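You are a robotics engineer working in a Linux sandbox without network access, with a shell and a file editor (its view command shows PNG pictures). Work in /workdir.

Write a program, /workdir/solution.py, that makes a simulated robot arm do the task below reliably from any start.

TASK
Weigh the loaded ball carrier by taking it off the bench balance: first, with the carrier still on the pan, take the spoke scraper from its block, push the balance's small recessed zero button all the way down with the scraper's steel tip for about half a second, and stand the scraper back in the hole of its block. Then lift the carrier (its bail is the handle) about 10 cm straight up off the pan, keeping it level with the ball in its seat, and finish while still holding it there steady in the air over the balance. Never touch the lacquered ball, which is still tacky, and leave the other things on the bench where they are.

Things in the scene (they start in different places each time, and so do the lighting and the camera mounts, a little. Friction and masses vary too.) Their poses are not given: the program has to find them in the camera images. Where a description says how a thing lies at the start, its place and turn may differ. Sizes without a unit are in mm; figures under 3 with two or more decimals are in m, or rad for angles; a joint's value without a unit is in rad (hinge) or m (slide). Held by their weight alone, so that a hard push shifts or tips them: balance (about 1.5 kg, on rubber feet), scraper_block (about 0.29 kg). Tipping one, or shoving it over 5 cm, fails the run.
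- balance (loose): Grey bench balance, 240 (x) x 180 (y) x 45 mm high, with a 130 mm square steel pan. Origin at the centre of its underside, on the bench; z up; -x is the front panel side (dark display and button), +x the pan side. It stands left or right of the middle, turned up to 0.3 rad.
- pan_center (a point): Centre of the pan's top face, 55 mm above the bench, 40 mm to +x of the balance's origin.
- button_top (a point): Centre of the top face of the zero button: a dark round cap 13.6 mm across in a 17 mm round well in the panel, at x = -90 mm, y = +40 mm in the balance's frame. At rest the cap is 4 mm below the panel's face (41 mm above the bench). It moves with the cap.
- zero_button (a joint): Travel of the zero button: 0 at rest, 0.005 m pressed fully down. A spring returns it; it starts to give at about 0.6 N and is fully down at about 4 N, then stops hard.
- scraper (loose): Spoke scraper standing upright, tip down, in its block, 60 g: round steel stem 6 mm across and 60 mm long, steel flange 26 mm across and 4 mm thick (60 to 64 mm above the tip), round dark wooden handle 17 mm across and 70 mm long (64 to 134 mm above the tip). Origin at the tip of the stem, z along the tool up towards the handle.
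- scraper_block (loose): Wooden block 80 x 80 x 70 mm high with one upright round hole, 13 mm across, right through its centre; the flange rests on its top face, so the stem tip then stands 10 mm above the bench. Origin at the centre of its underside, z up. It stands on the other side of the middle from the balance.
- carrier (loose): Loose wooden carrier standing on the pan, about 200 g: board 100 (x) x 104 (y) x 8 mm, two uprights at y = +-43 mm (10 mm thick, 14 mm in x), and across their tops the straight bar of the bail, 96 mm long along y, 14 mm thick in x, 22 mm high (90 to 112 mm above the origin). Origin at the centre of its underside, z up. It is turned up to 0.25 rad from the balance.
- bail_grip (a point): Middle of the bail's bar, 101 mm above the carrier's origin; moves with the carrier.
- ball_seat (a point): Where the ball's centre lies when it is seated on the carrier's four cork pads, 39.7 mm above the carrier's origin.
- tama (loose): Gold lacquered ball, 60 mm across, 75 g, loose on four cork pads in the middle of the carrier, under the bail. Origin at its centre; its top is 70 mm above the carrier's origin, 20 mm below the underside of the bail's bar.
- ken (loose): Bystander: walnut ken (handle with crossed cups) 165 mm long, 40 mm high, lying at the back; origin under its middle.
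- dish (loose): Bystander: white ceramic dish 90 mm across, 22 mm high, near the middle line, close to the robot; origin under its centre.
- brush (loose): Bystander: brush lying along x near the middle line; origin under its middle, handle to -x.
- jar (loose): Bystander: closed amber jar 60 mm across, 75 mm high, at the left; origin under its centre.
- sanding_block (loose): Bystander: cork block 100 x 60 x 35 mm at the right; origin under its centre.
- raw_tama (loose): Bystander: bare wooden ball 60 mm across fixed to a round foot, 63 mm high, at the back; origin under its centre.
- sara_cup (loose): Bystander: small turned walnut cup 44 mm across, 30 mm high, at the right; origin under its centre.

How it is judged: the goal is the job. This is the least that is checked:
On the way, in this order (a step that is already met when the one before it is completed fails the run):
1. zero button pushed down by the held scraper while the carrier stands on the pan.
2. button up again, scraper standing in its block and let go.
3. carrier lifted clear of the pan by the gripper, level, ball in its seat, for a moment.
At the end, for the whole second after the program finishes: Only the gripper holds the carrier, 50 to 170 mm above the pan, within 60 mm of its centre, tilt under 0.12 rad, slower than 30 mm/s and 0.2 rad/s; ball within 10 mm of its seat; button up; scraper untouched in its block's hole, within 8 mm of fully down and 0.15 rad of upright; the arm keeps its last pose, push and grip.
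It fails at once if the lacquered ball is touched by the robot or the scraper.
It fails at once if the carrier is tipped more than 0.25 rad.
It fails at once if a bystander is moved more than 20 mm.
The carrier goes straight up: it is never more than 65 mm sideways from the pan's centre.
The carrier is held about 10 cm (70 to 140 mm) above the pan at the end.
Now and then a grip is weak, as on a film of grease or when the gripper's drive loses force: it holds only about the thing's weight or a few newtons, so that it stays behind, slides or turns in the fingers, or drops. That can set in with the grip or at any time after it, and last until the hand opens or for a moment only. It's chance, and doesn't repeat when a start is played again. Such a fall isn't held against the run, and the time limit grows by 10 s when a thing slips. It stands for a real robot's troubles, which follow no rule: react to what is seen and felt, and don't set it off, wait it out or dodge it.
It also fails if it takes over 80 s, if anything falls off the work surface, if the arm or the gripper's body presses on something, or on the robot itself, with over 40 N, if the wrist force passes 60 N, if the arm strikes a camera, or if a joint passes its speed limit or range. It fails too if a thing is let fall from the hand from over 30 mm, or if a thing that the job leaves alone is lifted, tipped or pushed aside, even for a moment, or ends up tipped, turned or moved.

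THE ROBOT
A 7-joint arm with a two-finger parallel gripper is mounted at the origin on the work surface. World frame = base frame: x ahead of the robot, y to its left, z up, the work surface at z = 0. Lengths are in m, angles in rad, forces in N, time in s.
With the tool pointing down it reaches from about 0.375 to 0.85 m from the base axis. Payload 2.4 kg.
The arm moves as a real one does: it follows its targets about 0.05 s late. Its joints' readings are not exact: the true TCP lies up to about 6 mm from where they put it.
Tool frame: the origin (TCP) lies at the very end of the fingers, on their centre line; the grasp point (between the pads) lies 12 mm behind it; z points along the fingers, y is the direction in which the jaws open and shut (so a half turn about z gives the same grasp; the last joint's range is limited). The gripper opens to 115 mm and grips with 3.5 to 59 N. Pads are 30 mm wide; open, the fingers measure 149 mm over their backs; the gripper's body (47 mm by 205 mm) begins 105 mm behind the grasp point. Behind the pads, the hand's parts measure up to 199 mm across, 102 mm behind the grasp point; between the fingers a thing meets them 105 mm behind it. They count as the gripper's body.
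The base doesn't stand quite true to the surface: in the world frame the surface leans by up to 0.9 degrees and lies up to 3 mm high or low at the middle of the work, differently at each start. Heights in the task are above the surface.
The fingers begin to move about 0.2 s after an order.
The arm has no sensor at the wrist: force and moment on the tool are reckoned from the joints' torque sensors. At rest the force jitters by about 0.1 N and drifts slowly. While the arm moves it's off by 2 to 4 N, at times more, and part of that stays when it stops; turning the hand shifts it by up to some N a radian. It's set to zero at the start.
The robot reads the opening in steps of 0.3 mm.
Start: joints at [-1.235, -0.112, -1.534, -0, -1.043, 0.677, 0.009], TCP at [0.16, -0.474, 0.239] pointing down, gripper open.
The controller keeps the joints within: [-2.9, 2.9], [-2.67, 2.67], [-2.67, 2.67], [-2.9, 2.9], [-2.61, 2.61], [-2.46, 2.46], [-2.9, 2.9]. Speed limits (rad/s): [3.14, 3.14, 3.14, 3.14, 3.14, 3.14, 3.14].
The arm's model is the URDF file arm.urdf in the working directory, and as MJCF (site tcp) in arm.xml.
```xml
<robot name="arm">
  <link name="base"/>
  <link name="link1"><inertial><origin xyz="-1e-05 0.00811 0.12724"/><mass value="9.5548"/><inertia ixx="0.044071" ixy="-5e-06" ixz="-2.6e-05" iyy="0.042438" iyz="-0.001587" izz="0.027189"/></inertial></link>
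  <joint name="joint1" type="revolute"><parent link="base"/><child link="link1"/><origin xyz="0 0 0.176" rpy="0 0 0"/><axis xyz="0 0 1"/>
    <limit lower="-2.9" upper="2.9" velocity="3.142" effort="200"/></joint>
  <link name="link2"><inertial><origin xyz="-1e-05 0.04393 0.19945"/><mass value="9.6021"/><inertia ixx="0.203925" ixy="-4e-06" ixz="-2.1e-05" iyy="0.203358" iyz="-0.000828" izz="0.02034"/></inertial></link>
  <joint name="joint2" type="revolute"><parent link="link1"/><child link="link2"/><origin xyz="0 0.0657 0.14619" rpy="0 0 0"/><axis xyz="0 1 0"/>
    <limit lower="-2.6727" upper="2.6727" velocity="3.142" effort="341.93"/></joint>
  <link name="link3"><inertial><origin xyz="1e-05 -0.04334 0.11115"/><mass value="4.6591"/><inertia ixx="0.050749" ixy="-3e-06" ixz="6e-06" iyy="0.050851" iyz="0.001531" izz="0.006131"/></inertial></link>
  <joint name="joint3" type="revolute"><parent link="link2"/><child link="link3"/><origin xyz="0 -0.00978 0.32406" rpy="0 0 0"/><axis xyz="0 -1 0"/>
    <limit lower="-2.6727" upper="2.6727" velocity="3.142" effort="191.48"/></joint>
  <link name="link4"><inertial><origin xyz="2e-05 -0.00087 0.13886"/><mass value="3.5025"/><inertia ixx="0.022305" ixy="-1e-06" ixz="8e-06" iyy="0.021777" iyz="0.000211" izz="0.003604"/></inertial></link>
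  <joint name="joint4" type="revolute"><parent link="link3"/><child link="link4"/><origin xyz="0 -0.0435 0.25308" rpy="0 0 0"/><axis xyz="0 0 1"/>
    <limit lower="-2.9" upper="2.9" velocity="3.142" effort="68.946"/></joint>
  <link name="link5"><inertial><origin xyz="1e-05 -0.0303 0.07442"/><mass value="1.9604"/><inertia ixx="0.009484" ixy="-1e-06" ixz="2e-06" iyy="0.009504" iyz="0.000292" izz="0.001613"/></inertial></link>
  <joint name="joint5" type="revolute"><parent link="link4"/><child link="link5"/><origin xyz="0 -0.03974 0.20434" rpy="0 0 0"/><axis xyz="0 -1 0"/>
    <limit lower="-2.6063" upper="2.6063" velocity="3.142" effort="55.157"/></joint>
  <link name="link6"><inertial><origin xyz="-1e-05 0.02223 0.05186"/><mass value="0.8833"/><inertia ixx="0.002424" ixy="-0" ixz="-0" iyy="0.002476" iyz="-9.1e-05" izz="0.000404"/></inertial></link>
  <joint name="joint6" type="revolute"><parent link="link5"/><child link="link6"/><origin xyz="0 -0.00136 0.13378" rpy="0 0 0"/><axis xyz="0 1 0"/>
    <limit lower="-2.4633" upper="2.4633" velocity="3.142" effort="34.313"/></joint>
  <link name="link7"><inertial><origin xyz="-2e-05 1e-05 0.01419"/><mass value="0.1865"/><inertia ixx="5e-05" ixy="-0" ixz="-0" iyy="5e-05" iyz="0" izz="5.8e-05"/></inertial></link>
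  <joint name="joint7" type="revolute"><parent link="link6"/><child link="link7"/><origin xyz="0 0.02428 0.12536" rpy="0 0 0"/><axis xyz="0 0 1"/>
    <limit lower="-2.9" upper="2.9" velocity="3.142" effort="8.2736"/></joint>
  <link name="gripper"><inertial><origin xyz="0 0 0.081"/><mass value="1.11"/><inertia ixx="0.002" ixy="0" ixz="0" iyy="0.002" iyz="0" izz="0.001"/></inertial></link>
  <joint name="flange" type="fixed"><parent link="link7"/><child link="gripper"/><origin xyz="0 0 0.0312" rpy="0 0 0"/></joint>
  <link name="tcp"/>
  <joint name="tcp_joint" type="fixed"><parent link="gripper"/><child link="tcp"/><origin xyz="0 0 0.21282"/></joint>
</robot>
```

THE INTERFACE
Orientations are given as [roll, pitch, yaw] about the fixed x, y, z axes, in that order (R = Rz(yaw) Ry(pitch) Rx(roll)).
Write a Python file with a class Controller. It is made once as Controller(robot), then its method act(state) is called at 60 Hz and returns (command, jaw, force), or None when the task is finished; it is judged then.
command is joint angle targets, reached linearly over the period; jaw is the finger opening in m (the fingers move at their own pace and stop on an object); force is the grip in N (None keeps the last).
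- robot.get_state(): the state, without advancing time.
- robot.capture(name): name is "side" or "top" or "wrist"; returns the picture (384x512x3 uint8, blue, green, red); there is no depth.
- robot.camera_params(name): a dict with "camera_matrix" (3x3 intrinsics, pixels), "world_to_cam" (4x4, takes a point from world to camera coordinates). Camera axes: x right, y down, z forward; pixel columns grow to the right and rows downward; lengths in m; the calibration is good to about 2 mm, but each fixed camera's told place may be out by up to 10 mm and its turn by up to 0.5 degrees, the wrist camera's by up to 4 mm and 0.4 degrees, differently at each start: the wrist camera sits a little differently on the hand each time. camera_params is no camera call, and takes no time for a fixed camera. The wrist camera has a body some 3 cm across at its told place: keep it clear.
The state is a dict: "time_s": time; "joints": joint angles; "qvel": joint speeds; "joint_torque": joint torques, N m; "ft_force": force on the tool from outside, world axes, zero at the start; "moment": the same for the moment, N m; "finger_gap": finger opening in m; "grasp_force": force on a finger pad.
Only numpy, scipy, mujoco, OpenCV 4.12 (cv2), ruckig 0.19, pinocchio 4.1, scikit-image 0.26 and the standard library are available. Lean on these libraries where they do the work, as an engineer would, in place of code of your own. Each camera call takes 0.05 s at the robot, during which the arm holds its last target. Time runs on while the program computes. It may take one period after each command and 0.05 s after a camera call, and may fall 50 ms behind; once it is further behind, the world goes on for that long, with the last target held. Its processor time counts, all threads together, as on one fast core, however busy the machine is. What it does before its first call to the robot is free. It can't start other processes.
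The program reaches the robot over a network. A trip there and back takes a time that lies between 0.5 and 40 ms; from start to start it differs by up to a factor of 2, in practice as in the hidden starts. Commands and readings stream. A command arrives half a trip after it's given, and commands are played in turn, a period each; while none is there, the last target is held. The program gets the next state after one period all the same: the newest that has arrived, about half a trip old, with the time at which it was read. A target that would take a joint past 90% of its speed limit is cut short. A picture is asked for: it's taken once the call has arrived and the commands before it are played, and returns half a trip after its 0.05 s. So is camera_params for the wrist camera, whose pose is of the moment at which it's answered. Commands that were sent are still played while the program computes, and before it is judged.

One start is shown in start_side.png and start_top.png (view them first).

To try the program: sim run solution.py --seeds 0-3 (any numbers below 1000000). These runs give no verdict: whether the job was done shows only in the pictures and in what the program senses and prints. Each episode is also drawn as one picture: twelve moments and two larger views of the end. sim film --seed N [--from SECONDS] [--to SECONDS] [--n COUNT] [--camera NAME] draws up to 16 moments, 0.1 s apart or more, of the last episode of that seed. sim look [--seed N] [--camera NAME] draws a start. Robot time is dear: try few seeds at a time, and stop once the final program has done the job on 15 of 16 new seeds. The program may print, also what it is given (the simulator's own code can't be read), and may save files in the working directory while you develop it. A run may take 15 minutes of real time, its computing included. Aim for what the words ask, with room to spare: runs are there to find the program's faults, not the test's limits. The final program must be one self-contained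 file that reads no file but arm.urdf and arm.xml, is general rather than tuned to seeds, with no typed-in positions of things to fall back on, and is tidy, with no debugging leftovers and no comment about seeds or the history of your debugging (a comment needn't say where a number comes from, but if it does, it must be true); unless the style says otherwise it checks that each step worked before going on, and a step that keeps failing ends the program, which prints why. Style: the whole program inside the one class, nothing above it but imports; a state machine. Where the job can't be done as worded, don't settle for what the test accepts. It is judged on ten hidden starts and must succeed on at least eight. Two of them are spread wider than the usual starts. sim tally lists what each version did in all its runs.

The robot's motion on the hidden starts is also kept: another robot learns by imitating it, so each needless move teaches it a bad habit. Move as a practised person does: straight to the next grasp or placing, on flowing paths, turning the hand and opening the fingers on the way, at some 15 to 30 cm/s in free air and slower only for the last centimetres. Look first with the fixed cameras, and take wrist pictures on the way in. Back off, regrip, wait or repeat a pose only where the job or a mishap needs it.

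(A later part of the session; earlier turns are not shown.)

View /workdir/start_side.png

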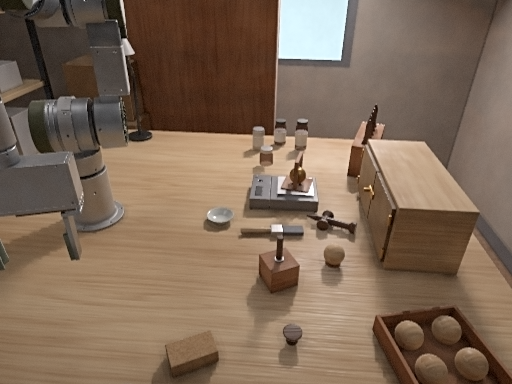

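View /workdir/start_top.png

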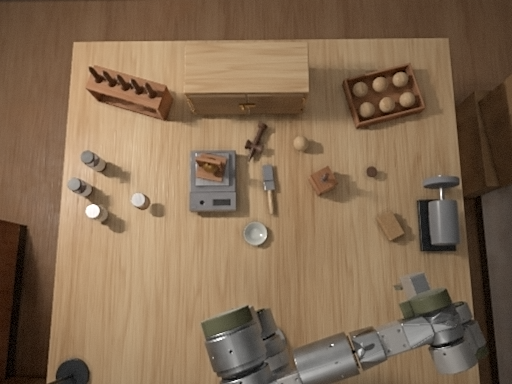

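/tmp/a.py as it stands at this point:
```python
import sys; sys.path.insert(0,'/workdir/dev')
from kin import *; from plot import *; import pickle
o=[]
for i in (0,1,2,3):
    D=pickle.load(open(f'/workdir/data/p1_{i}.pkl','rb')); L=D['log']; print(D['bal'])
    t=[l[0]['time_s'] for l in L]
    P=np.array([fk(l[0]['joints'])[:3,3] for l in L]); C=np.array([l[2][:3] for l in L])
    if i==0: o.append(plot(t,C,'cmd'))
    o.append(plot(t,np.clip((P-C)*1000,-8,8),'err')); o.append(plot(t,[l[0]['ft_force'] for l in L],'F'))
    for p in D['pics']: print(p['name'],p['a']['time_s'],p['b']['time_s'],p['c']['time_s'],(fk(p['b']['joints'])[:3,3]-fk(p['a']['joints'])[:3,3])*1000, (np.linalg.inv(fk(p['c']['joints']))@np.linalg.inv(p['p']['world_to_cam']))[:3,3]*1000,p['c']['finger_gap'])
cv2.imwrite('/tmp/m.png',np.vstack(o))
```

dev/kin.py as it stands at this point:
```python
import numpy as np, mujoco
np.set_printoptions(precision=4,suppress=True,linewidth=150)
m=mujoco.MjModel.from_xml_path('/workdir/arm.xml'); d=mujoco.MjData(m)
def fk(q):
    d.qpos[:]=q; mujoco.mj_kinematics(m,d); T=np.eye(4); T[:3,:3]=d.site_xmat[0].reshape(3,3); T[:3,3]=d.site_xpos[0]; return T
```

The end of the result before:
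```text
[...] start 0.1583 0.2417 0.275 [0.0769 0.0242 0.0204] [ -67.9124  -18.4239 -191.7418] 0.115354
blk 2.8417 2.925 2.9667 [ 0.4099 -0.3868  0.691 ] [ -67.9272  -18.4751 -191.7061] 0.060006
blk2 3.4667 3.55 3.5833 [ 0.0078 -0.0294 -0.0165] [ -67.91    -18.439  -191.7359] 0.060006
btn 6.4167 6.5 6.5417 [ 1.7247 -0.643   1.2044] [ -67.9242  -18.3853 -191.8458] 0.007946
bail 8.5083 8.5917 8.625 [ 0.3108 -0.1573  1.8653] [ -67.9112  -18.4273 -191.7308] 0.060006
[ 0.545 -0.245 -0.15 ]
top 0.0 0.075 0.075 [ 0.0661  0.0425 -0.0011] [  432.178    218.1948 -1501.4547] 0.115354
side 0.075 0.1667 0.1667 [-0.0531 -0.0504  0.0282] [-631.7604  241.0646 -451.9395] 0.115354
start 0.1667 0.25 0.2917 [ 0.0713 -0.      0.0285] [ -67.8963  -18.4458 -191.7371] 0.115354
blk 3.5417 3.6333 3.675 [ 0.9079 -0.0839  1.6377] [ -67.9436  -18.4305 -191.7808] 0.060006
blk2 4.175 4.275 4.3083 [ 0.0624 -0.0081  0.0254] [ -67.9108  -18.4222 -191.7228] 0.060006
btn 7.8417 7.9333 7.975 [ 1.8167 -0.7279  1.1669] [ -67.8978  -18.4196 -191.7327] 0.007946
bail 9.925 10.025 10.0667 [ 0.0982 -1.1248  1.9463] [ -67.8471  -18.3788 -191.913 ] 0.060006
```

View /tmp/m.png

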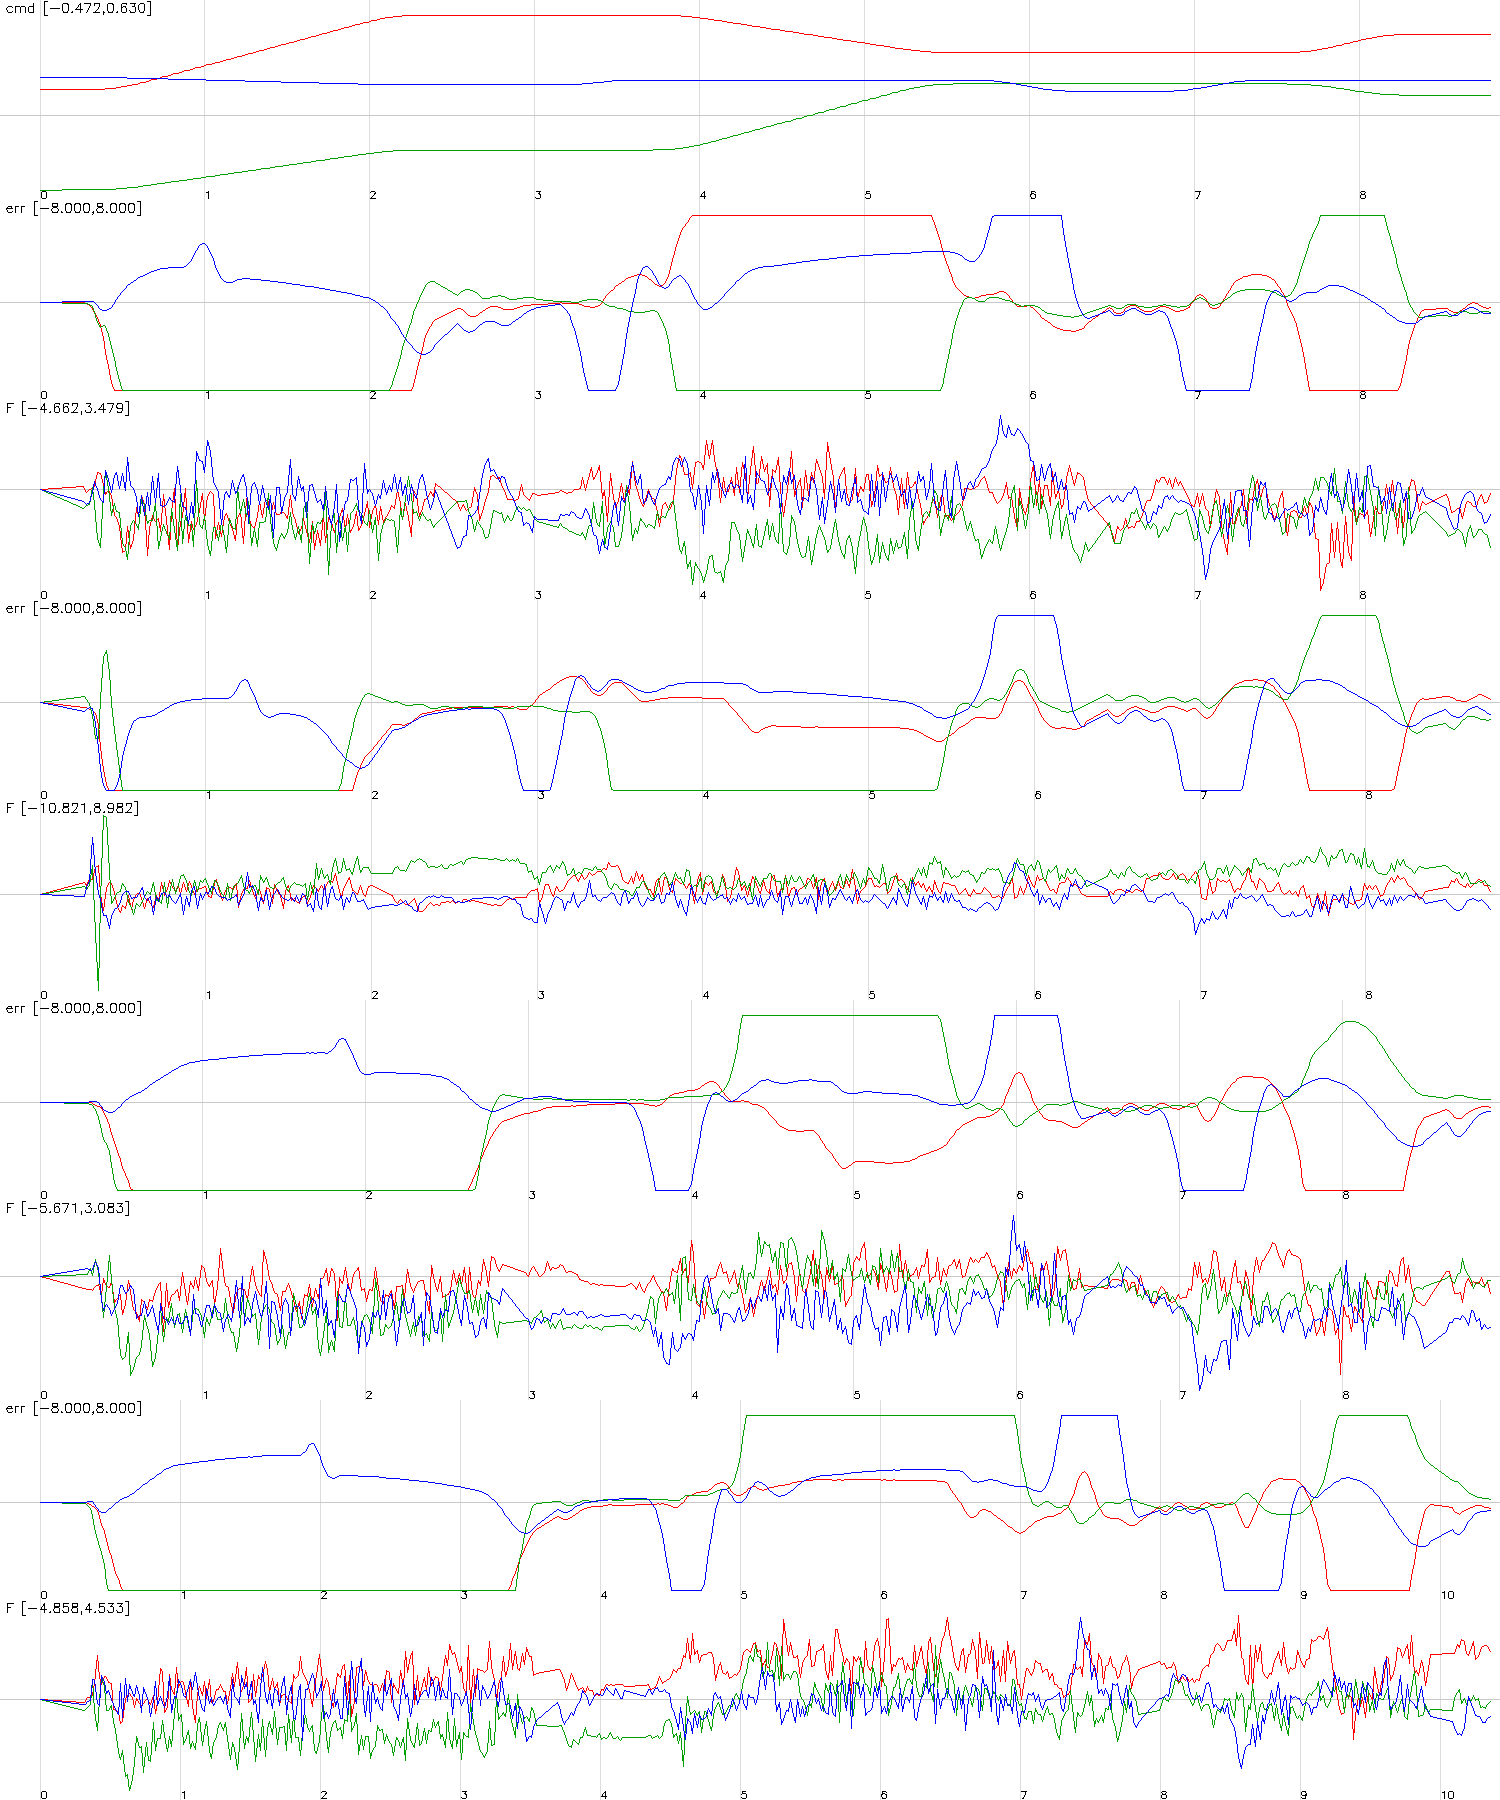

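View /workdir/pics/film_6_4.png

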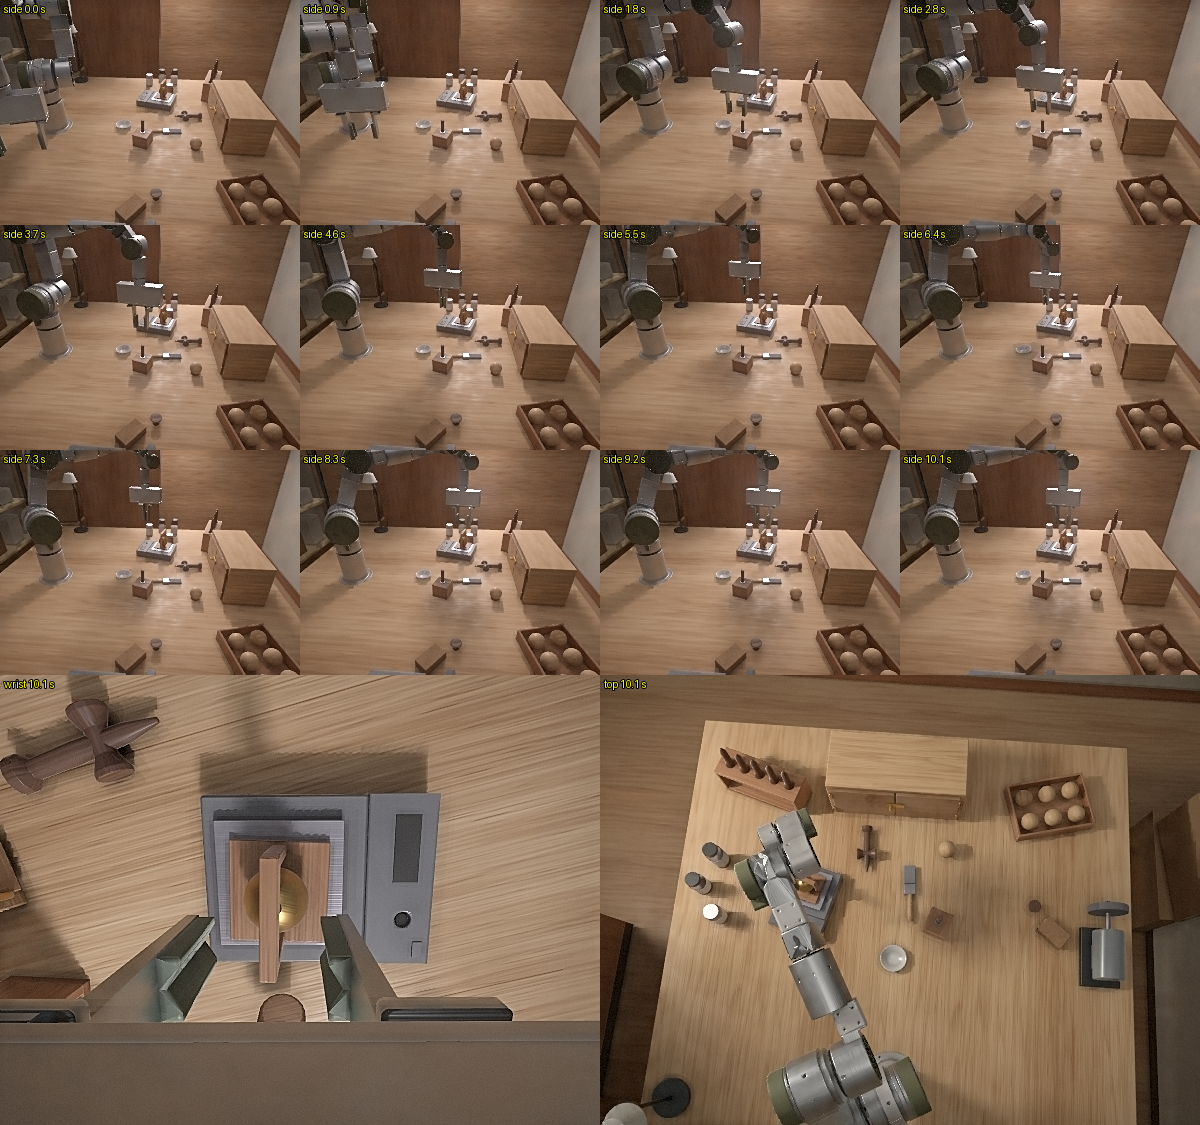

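```bash
cd /workdir; cat > /tmp/a.py <<'E'
import cv2,numpy as np,pickle
rows=[]
for i in range(4):
    D=pickle.load(open(f'/workdir/data/p1_{i}.pkl','rb')); P={p['name']:p['im'] for p in D['pics']}
    z=lambda im,x,y:cv2.resize(im[y:y+150,x:x+130],None,fx=3.4,fy=3.4,interpolation=cv2.INTER_CUBIC)
    rows.append(np.vstack([z(P['blk'],170,110),z(P['btn'],180,90),z(P['bail'],170,120)]))
cv2.imwrite('/tmp/m.png',np.hstack(rows))
E
python /tmp/a.py
```

View /tmp/m.png

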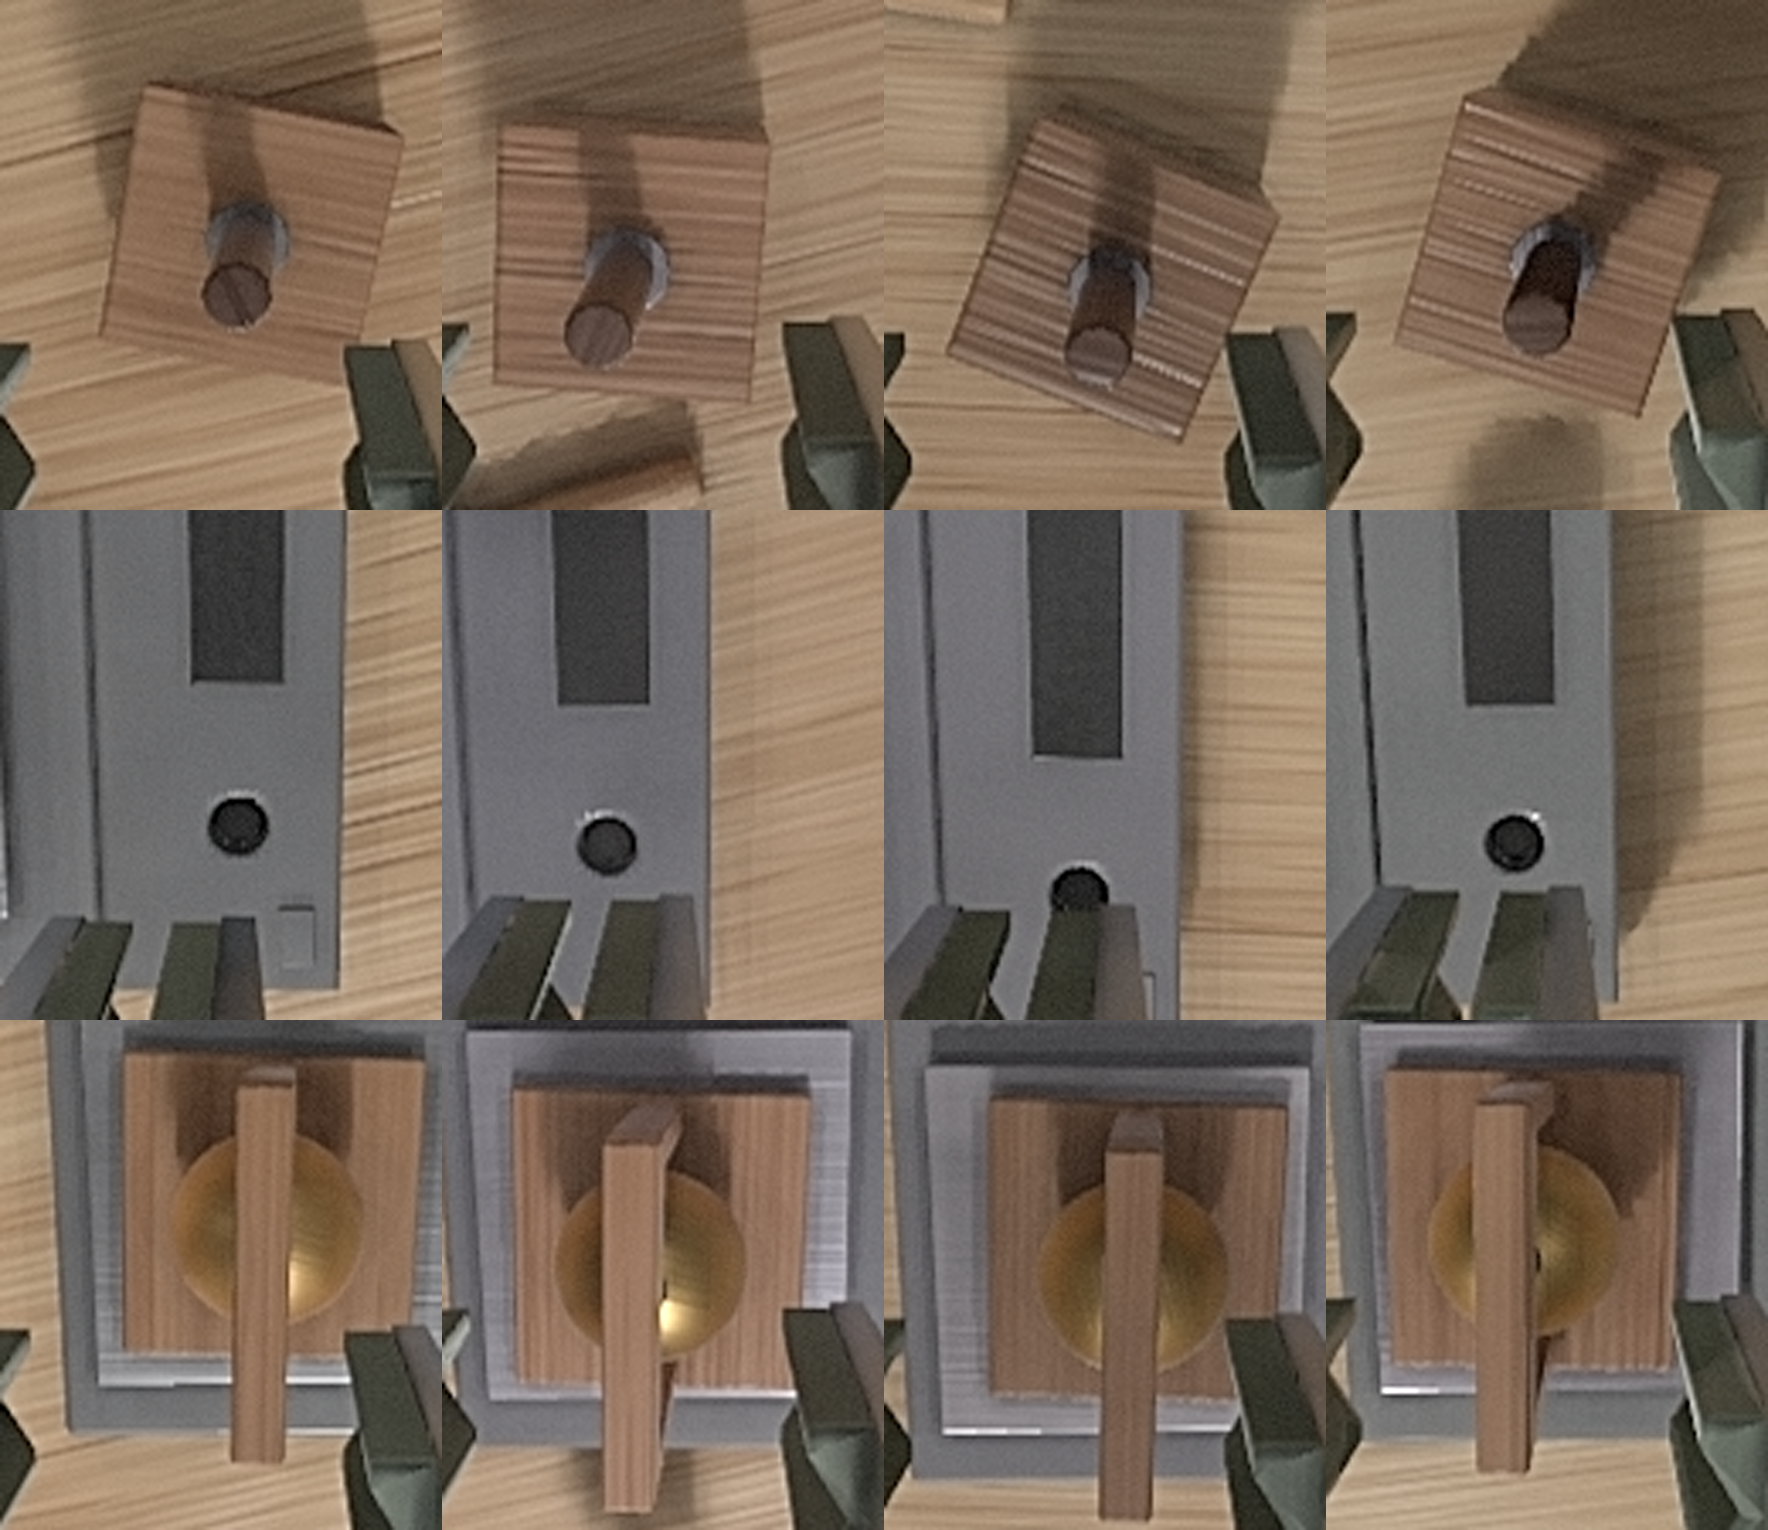

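```bash
cd /workdir; cat > dev/vis.py <<'E'
from types import SimpleNamespace

import cv2
import numpy as np
from scipy.spatial.transform import Rotation


class V:
    BALANCE = (0.240, 0.180, 0.045)
    BUTTON = np.array([-0.090, 0.040, 0.045])
    PAN = np.array([0.040, 0.0, 0.055])
    BLOCK = (0.080, 0.080, 0.070)
    BOARD = (0.100, 0.104, 0.008)
    BAR = (0.014, 0.096, 0.022)
    BAR_TOP = 0.112
    STEM, FLANGE_TOP, LENGTH = 0.060, 0.064, 0.134
    STEM_R, FLANGE_R, HANDLE_R = 0.003, 0.013, 0.0085
    PAD_HALF, PAD_THICK, PAD_LENGTH = 0.0138, 0.009, 0.060
    GROOVE_HALF, GROOVE_DEPTH = 0.0106, 0.006
    LIGHT, WARMTH, REDNESS = 0, 1, 2

    @staticmethod
    def _frame(position, yaw=0.0):
        frame = np.eye(4)
        frame[:3, :3] = Rotation.from_euler("z", yaw).as_matrix()
        frame[:3, 3] = position
        return frame

    @staticmethod
    def _apply(frame, points):
        return np.asarray(points) @ frame[:3, :3].T + frame[:3, 3]

    @staticmethod
    def _yaw(frame):
        return np.arctan2(frame[1, 0], frame[0, 0])

    @staticmethod
    def _view(image, matrix, world_to_cam):
        log = cv2.LUT(image, np.log(np.arange(256, dtype=np.float32) + 6))
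        mix = np.float32([[0.11, 0.59, 0.30], [-1, 0, 1], [0.6, -1.6, 1]])
        return SimpleNamespace(
            maps=cv2.GaussianBlur(cv2.transform(log, mix), (0, 0), 0.7),
            projection=matrix @ world_to_cam[:3],
            eye=np.linalg.inv(world_to_cam)[:3, 3],
            hidden=np.zeros(image.shape[:2], np.uint8), image=image)

    @staticmethod
    def _project(view, points):
        h = np.asarray(points) @ view.projection[:, :3].T + view.projection[:, 3]
        return h[..., :2] / h[..., 2:]

    def _paint(self, view, mask, points, margin):
        hull = cv2.convexHull(np.round(self._project(view, points).reshape(-1, 2)).astype(np.int32))
        cv2.fillConvexPoly(mask, hull, 1)
        if margin:
            cv2.polylines(mask, [hull], True, 1, 2 * margin)

    @staticmethod
    def _corners(xs, ys, zs):
        return np.array([(x, y, z) for x in xs for y in ys for z in zs])

    @staticmethod
    def _line(a, b, piece=0.02):
        a, b = np.asarray(a, float), np.asarray(b, float)
        count = max(1, round(np.linalg.norm(b - a) / piece))
        return np.linspace(a, b, 8 * count + 2)[1:-1].reshape(count, 8, 3)

    @staticmethod
    def _ring(radius, z, centre=(0, 0), start=0.0, sweep=2 * np.pi, count=10):
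        a = start + sweep * (np.arange(8 * count) + 0.5) / (8 * count)
        ring = np.c_[centre[0] + radius * np.cos(a), centre[1] + radius * np.sin(a), np.full_like(a, z)]
        return ring.reshape(count, 8, 3)

    def _rectangle(self, size, z, centre=(0, 0), piece=0.02):
        c = [(centre[0] + i * size[0] / 2, centre[1] + j * size[1] / 2, z) for i, j in ((-1, -1), (1, -1), (1, 1), (-1, 1))]
        return np.concatenate([self._line(c[k - 1], c[k], piece) for k in range(4)])

    def _outline(self, view, pose, size, piece=0.02):
        eye = self._apply(np.linalg.inv(pose), view.eye)
        edges = self._rectangle(size, size[2], piece=piece)
        for axis in (0, 1):
            side = np.sign(eye[axis]) * size[axis] / 2
            if abs(eye[axis]) > abs(side):
                edges[np.isclose(edges[:, :, axis], side).all(1), :, 2] = 0
        return edges

    def _fit(self, view, pose, edges, spread, weights, hidden=None, reaches=(5, 3, 2)):
        hidden = view.hidden if hidden is None else hidden
        rows, cols = hidden.shape
        spread = np.asarray(spread, float)
        shift, fitted, share = np.zeros(6), pose, 0.0
        for reach in reaches:
            points = self._apply(fitted, edges)
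            pixels = self._project(view, points)
            u, v = np.round(pixels).astype(int).transpose(2, 0, 1)
            inside = (u > reach) & (u < cols - reach - 1) & (v > reach) & (v < rows - reach - 1)
            seen = (inside & (hidden[v.clip(0, rows - 1), u.clip(0, cols - 1)] == 0)).all(1)
            if seen.sum() < 3:
                return pose, 0.0
            points, pixels = points[seen], pixels[seen]
            normals = np.gradient(pixels, axis=1)[..., ::-1] * [1, -1]
            normals /= np.linalg.norm(normals, axis=2, keepdims=True) + 1e-9

            steps = np.arange(-reach - 1, reach + 1.1, 0.5)
            grid = (pixels[:, :, None] + steps[:, None] * normals[:, :, None]).astype(np.float32)
            profile = cv2.remap(view.maps, grid.reshape(-1, len(steps), 2), None, cv2.INTER_LINEAR)
            profile = profile.reshape(len(pixels), 8, len(steps), 3).mean(1)
            slope = np.linalg.norm((profile[:, 2:] - profile[:, :-2]) * weights, axis=2)
            peak = (slope[:, 1:-1] >= slope[:, :-2]) & (slope[:, 1:-1] >= slope[:, 2:])
            best = (slope[:, 1:-1] * peak * np.exp(-0.5 * (steps[2:-2] / reach) ** 2)).argmax(1)
            index = np.arange(len(best))
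            before, top, after = (slope[index, best + k] for k in range(3))
            offset = steps[best + 2] + 0.25 * ((after - before) / (2 * top - before - after + 1e-9)).clip(-1, 1)
            trust = np.clip(top / 0.05, 0, 1) ** 2 * peak[index, best]

            arms = points - fitted[:3, 3]
            moves = [np.broadcast_to(e, arms.shape) for e in np.eye(3)] + [np.cross(e, arms) for e in np.eye(3)]
            jacobian = np.stack([((self._project(view, points + 1e-5 * m) - pixels) * normals).sum(2).mean(1)
                                 for m in moves], 1) / 1e-5
            step = np.zeros(6)
            for scale in (reach, reach / 2, reach / 4, 0.5):
                weight = trust / (1 + ((offset - jacobian @ step) / scale) ** 2) / 0.5 ** 2
                step = np.linalg.solve(jacobian.T * weight @ jacobian + np.diag(spread ** -2),
                                       jacobian.T @ (weight * offset) - shift / spread ** 2)
            shift += step
            fitted = pose.copy()
            fitted[:3, 3] += shift[:3]
            fitted[:3, :3] = Rotation.from_rotvec(shift[3:]).as_matrix() @ pose[:3, :3]
            share = np.mean((np.abs(offset - jacobian @ step) < 1) & (trust > 0.3))
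        self.dbg = (pixels, pixels + normals * offset[:, None, None], trust, offset - jacobian @ step, seen)
        return fitted, share

    def _plan_view(self, view, channel, low, high, z, cell):
        shape = np.round((np.asarray(high) - low) / cell).astype(int)
        plane = np.array([[0, cell, low[0]], [cell, 0, low[1]], [0, 0, z], [0, 0, 1]])
        def warp(image, border):
            return cv2.warpPerspective(image, view.projection @ plane, (int(shape[1]), int(shape[0])),
                                       flags=cv2.INTER_LINEAR | cv2.WARP_INVERSE_MAP, borderValue=border)
        return warp(cv2.extractChannel(view.maps, channel), 0), warp(view.hidden, 1) == 0

    @staticmethod
    def _find_rectangle(plan, low, cell, size, yaws, rim=0.012):
        """Best place for a bright rectangle with a dark rim: (x, y), yaw, contrast."""
        n = int((np.hypot(size[0], size[1]) / 2 + rim) / cell)
        x, y = np.mgrid[-n:n + 1, -n:n + 1] * cell
        padded = cv2.copyMakeBorder(plan.astype(np.float32), n, n, n, n, cv2.BORDER_CONSTANT, value=0)
        best = (None, 0.0, -np.inf)
        for yaw in yaws:
            u, v = x * np.cos(yaw) + y * np.sin(yaw), y * np.cos(yaw) - x * np.sin(yaw)
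            outside = np.maximum(np.abs(u) - size[0] / 2, np.abs(v) - size[1] / 2)
            inner = np.clip(0.5 - outside / cell, 0, 1)
            outer = np.clip(0.5 - (outside - rim) / cell, 0, 1) - inner
            inner = inner * (outside > -2.5 * rim)
            template = (inner / inner.sum() - outer / outer.sum()).astype(np.float32)
            _, score, _, (col, row) = cv2.minMaxLoc(cv2.matchTemplate(padded, template, cv2.TM_CCORR))
            if score > best[2]:
                best = (np.asarray(low) + cell * np.array([row, col]), yaw, score)
        return best

    def _pad_edges(self, gap):
        w, g, d = self.PAD_HALF, self.GROOVE_HALF, self.GROOVE_DEPTH
        edges = []
        for side in (-1, 1):
            face, back, root = side * gap / 2, side * (gap / 2 + self.PAD_THICK), side * (gap / 2 + d)
            for a, b in (((-w, back, 0), (-w, face, 0)), ((-g, face, 0), (0, root, 0)), ((0, root, 0), (g, face, 0)),
                         ((w, face, 0), (w, face, -self.PAD_LENGTH)), ((w, face, -self.PAD_LENGTH), (w, back, -self.PAD_LENGTH))):
                edges.append(self._line(a, b, 0.012 if a[2] != b[2] else 0.005))
        return np.concatenate(edges)

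    def _calibrate(self, view, gap):
        """view is in the tool frame; returns the apparent pose of the hand."""
        pads = np.zeros_like(view.hidden)
        for side in (-1, 1):
            self._paint(view, pads, self._corners((-self.PAD_HALF, self.PAD_HALF), (side * gap / 2, side * (gap / 2 + self.PAD_THICK)), (0, -self.PAD_LENGTH)), 0)
        x, y, w, h = cv2.boundingRect(cv2.dilate(pads, np.ones((11, 11), np.uint8)))
        r = 16
        match = cv2.matchTemplate(-view.maps[y - r:y + h + r, x - r:x + w + r, self.WARMTH], pads[y:y + h, x:x + w].astype(np.float32), cv2.TM_CCOEFF)
        slide = np.array(cv2.minMaxLoc(match)[3]) - r
        middle = np.array([0, 0, -self.PAD_LENGTH / 2])
        per_metre = (self._project(view, middle + 1e-3 * np.eye(3)[:2]) - self._project(view, middle)).T / 1e-3
        guess = self._frame([*np.linalg.solve(per_metre, slide), 0])
        return self._fit(view, guess, self._pad_edges(gap), [0.004] * 3 + [0.004] * 3, (1, 0.5, 0))
E
cat > dev/draw.py <<'E'
import cv2,numpy as np
def draw(view,dbgs,box,k=4):
    x,y,w,h=box
    im=cv2.resize(view.image[y:y+h,x:x+w],None,fx=k,fy=k,interpolation=cv2.INTER_CUBIC)
    hid=cv2.resize(view.hidden[y:y+h,x:x+w],None,fx=k,fy=k,interpolation=cv2.INTER_NEAREST)>0
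    im[hid]=(im[hid]*.7+[60,0,0]).astype('u1')
    for d in dbgs:
        for p,q,t,r in zip(*d[:4]):
            f=lambda p:((p-[x,y]+.5)*k*16-8).astype('i4')
            cv2.polylines(im,[f(p)],False,(0,255,0) if abs(r)<1 and t>.3 else (0,0,255),1,cv2.LINE_AA,4)
    return im
E
cat > /tmp/a.py <<'E'
import sys; sys.path.insert(0,'/workdir/dev')
from kin import *; from vis import *; from draw import *; import pickle
v=V(); o=[]
for i in range(4):
    D=pickle.load(open(f'/workdir/data/p1_{i}.pkl','rb')); P={p['name']:p for p in D['pics']}
    X=P['start']['p']['world_to_cam']@fk(P['start']['c']['joints'])
    for n in ('start','blk','blk2','bail'):
        p=P[n]; view=v._view(p['im'],p['p']['camera_matrix'],X)
        T,sh=v._calibrate(view,p['c']['finger_gap']); print(i,n,T[:3,3]*1000,Rotation.from_matrix(T[:3,:3]).as_rotvec()*1000,sh)
        if n=='start': o.append(draw(view,[v.dbg],(30,195,360,125))); print(v.dbg[3].round(1))
cv2.imwrite('/tmp/m.png',np.vstack(o))
E
python /tmp/a.py
```

View /tmp/m.png

```text
0 start [ 2.6715 -1.4151 -0.7589] [ 3.0799 -3.2408  2.2399] 0.8846153846153846
[-0.1 -0.1  0.8  1.4 -1.5 -1.6 -0.5 -0.1 -0.1  0.  -0.1 -0.5 -0.   0.1  0.1  0.5  0.2  0.4  0.5 -0.1 -0.1 -0.1 -0.1 -0.1  0.7  0.2]
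0 blk [ 2.3792 -0.6837 -1.4172] [-0.3137 -2.4881  2.0351] 0.7307692307692307
0 blk2 [ 2.358  -0.6929 -1.4265] [-0.176  -2.6514  2.1856] 0.7692307692307693
0 bail [ 2.4481 -0.7303 -1.3776] [-0.4049 -2.4629  2.3151] 0.7307692307692307
1 start [-0.9274 -0.7333  1.2089] [-0.3659 -1.1527 -4.1822] 0.7692307692307693
[-0.2 -0.1  1.   2.  -1.8 -2.  -0.4 -0.2  0.   0.1  0.  -1.1  0.9 -0.2 -0.3  0.4  0.2  0.4  0.6 -0.2 -0.1 -0.1 -0.2 -0.2  1.4  1.4]
1 blk [-1.2203 -0.1339  0.0376] [-1.6169 -4.8869 -1.9369] 0.7307692307692307
1 blk2 [-0.9844 -0.2141  0.8269] [-0.5022 -3.7427  0.3491] 0.7307692307692307
1 bail [-10.8487  -5.7162  -2.5973] [-1.7836 -0.5266 -0.7469] 0.34615384615384615
2 start [-0.2746 -0.6221 -3.047 ] [-1.5311 -1.1726 -3.0298] 0.8846153846153846
[ 0.   0.1  1.   1.8 -1.4 -1.5 -0.4 -0.2  0.1  0.1  0.1  0.   0.1  0.1 -0.3  0.3  0.1  0.2  0.3 -0.1 -0.1 -0.1 -0.1 -0.1  0.8  0.7]
2 blk [ 0.2035 -0.1729 -1.2407] [-3.4072  0.23   -1.089 ] 0.8076923076923077
2 blk2 [-0.0813 -0.3753 -2.5643] [-0.9778 -3.3887  0.2483] 0.9230769230769231
2 bail [-11.7512  -8.1094  -3.6114] [3.5253 1.3441 2.2351] 0.38461538461538464
3 start [-3.0443 -1.5393  0.3069] [ 0.0523 -0.7175  2.3912] 0.8076923076923077
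[ 0.1  0.1 -1.8 -1.  -1.2 -1.3 -0.2  0.1  0.2  0.3  0.1 -0.7 -0.1  0.1  0.1  0.3  0.3  0.   0.3 -0.  -0.1 -0.4 -0.4  0.1  1.3  0.1]
3 blk [-2.9451 -1.448   0.1407] [ 1.8957 -2.1481  4.2094] 0.9230769230769231
3 blk2 [-2.9303 -1.4355  0.166 ] [ 1.7101 -1.8902  4.3043] 0.9230769230769231
3 bail [-6.7225 -3.509   3.7343] [0.6614 0.8363 1.3465] 0.4230769230769231
```

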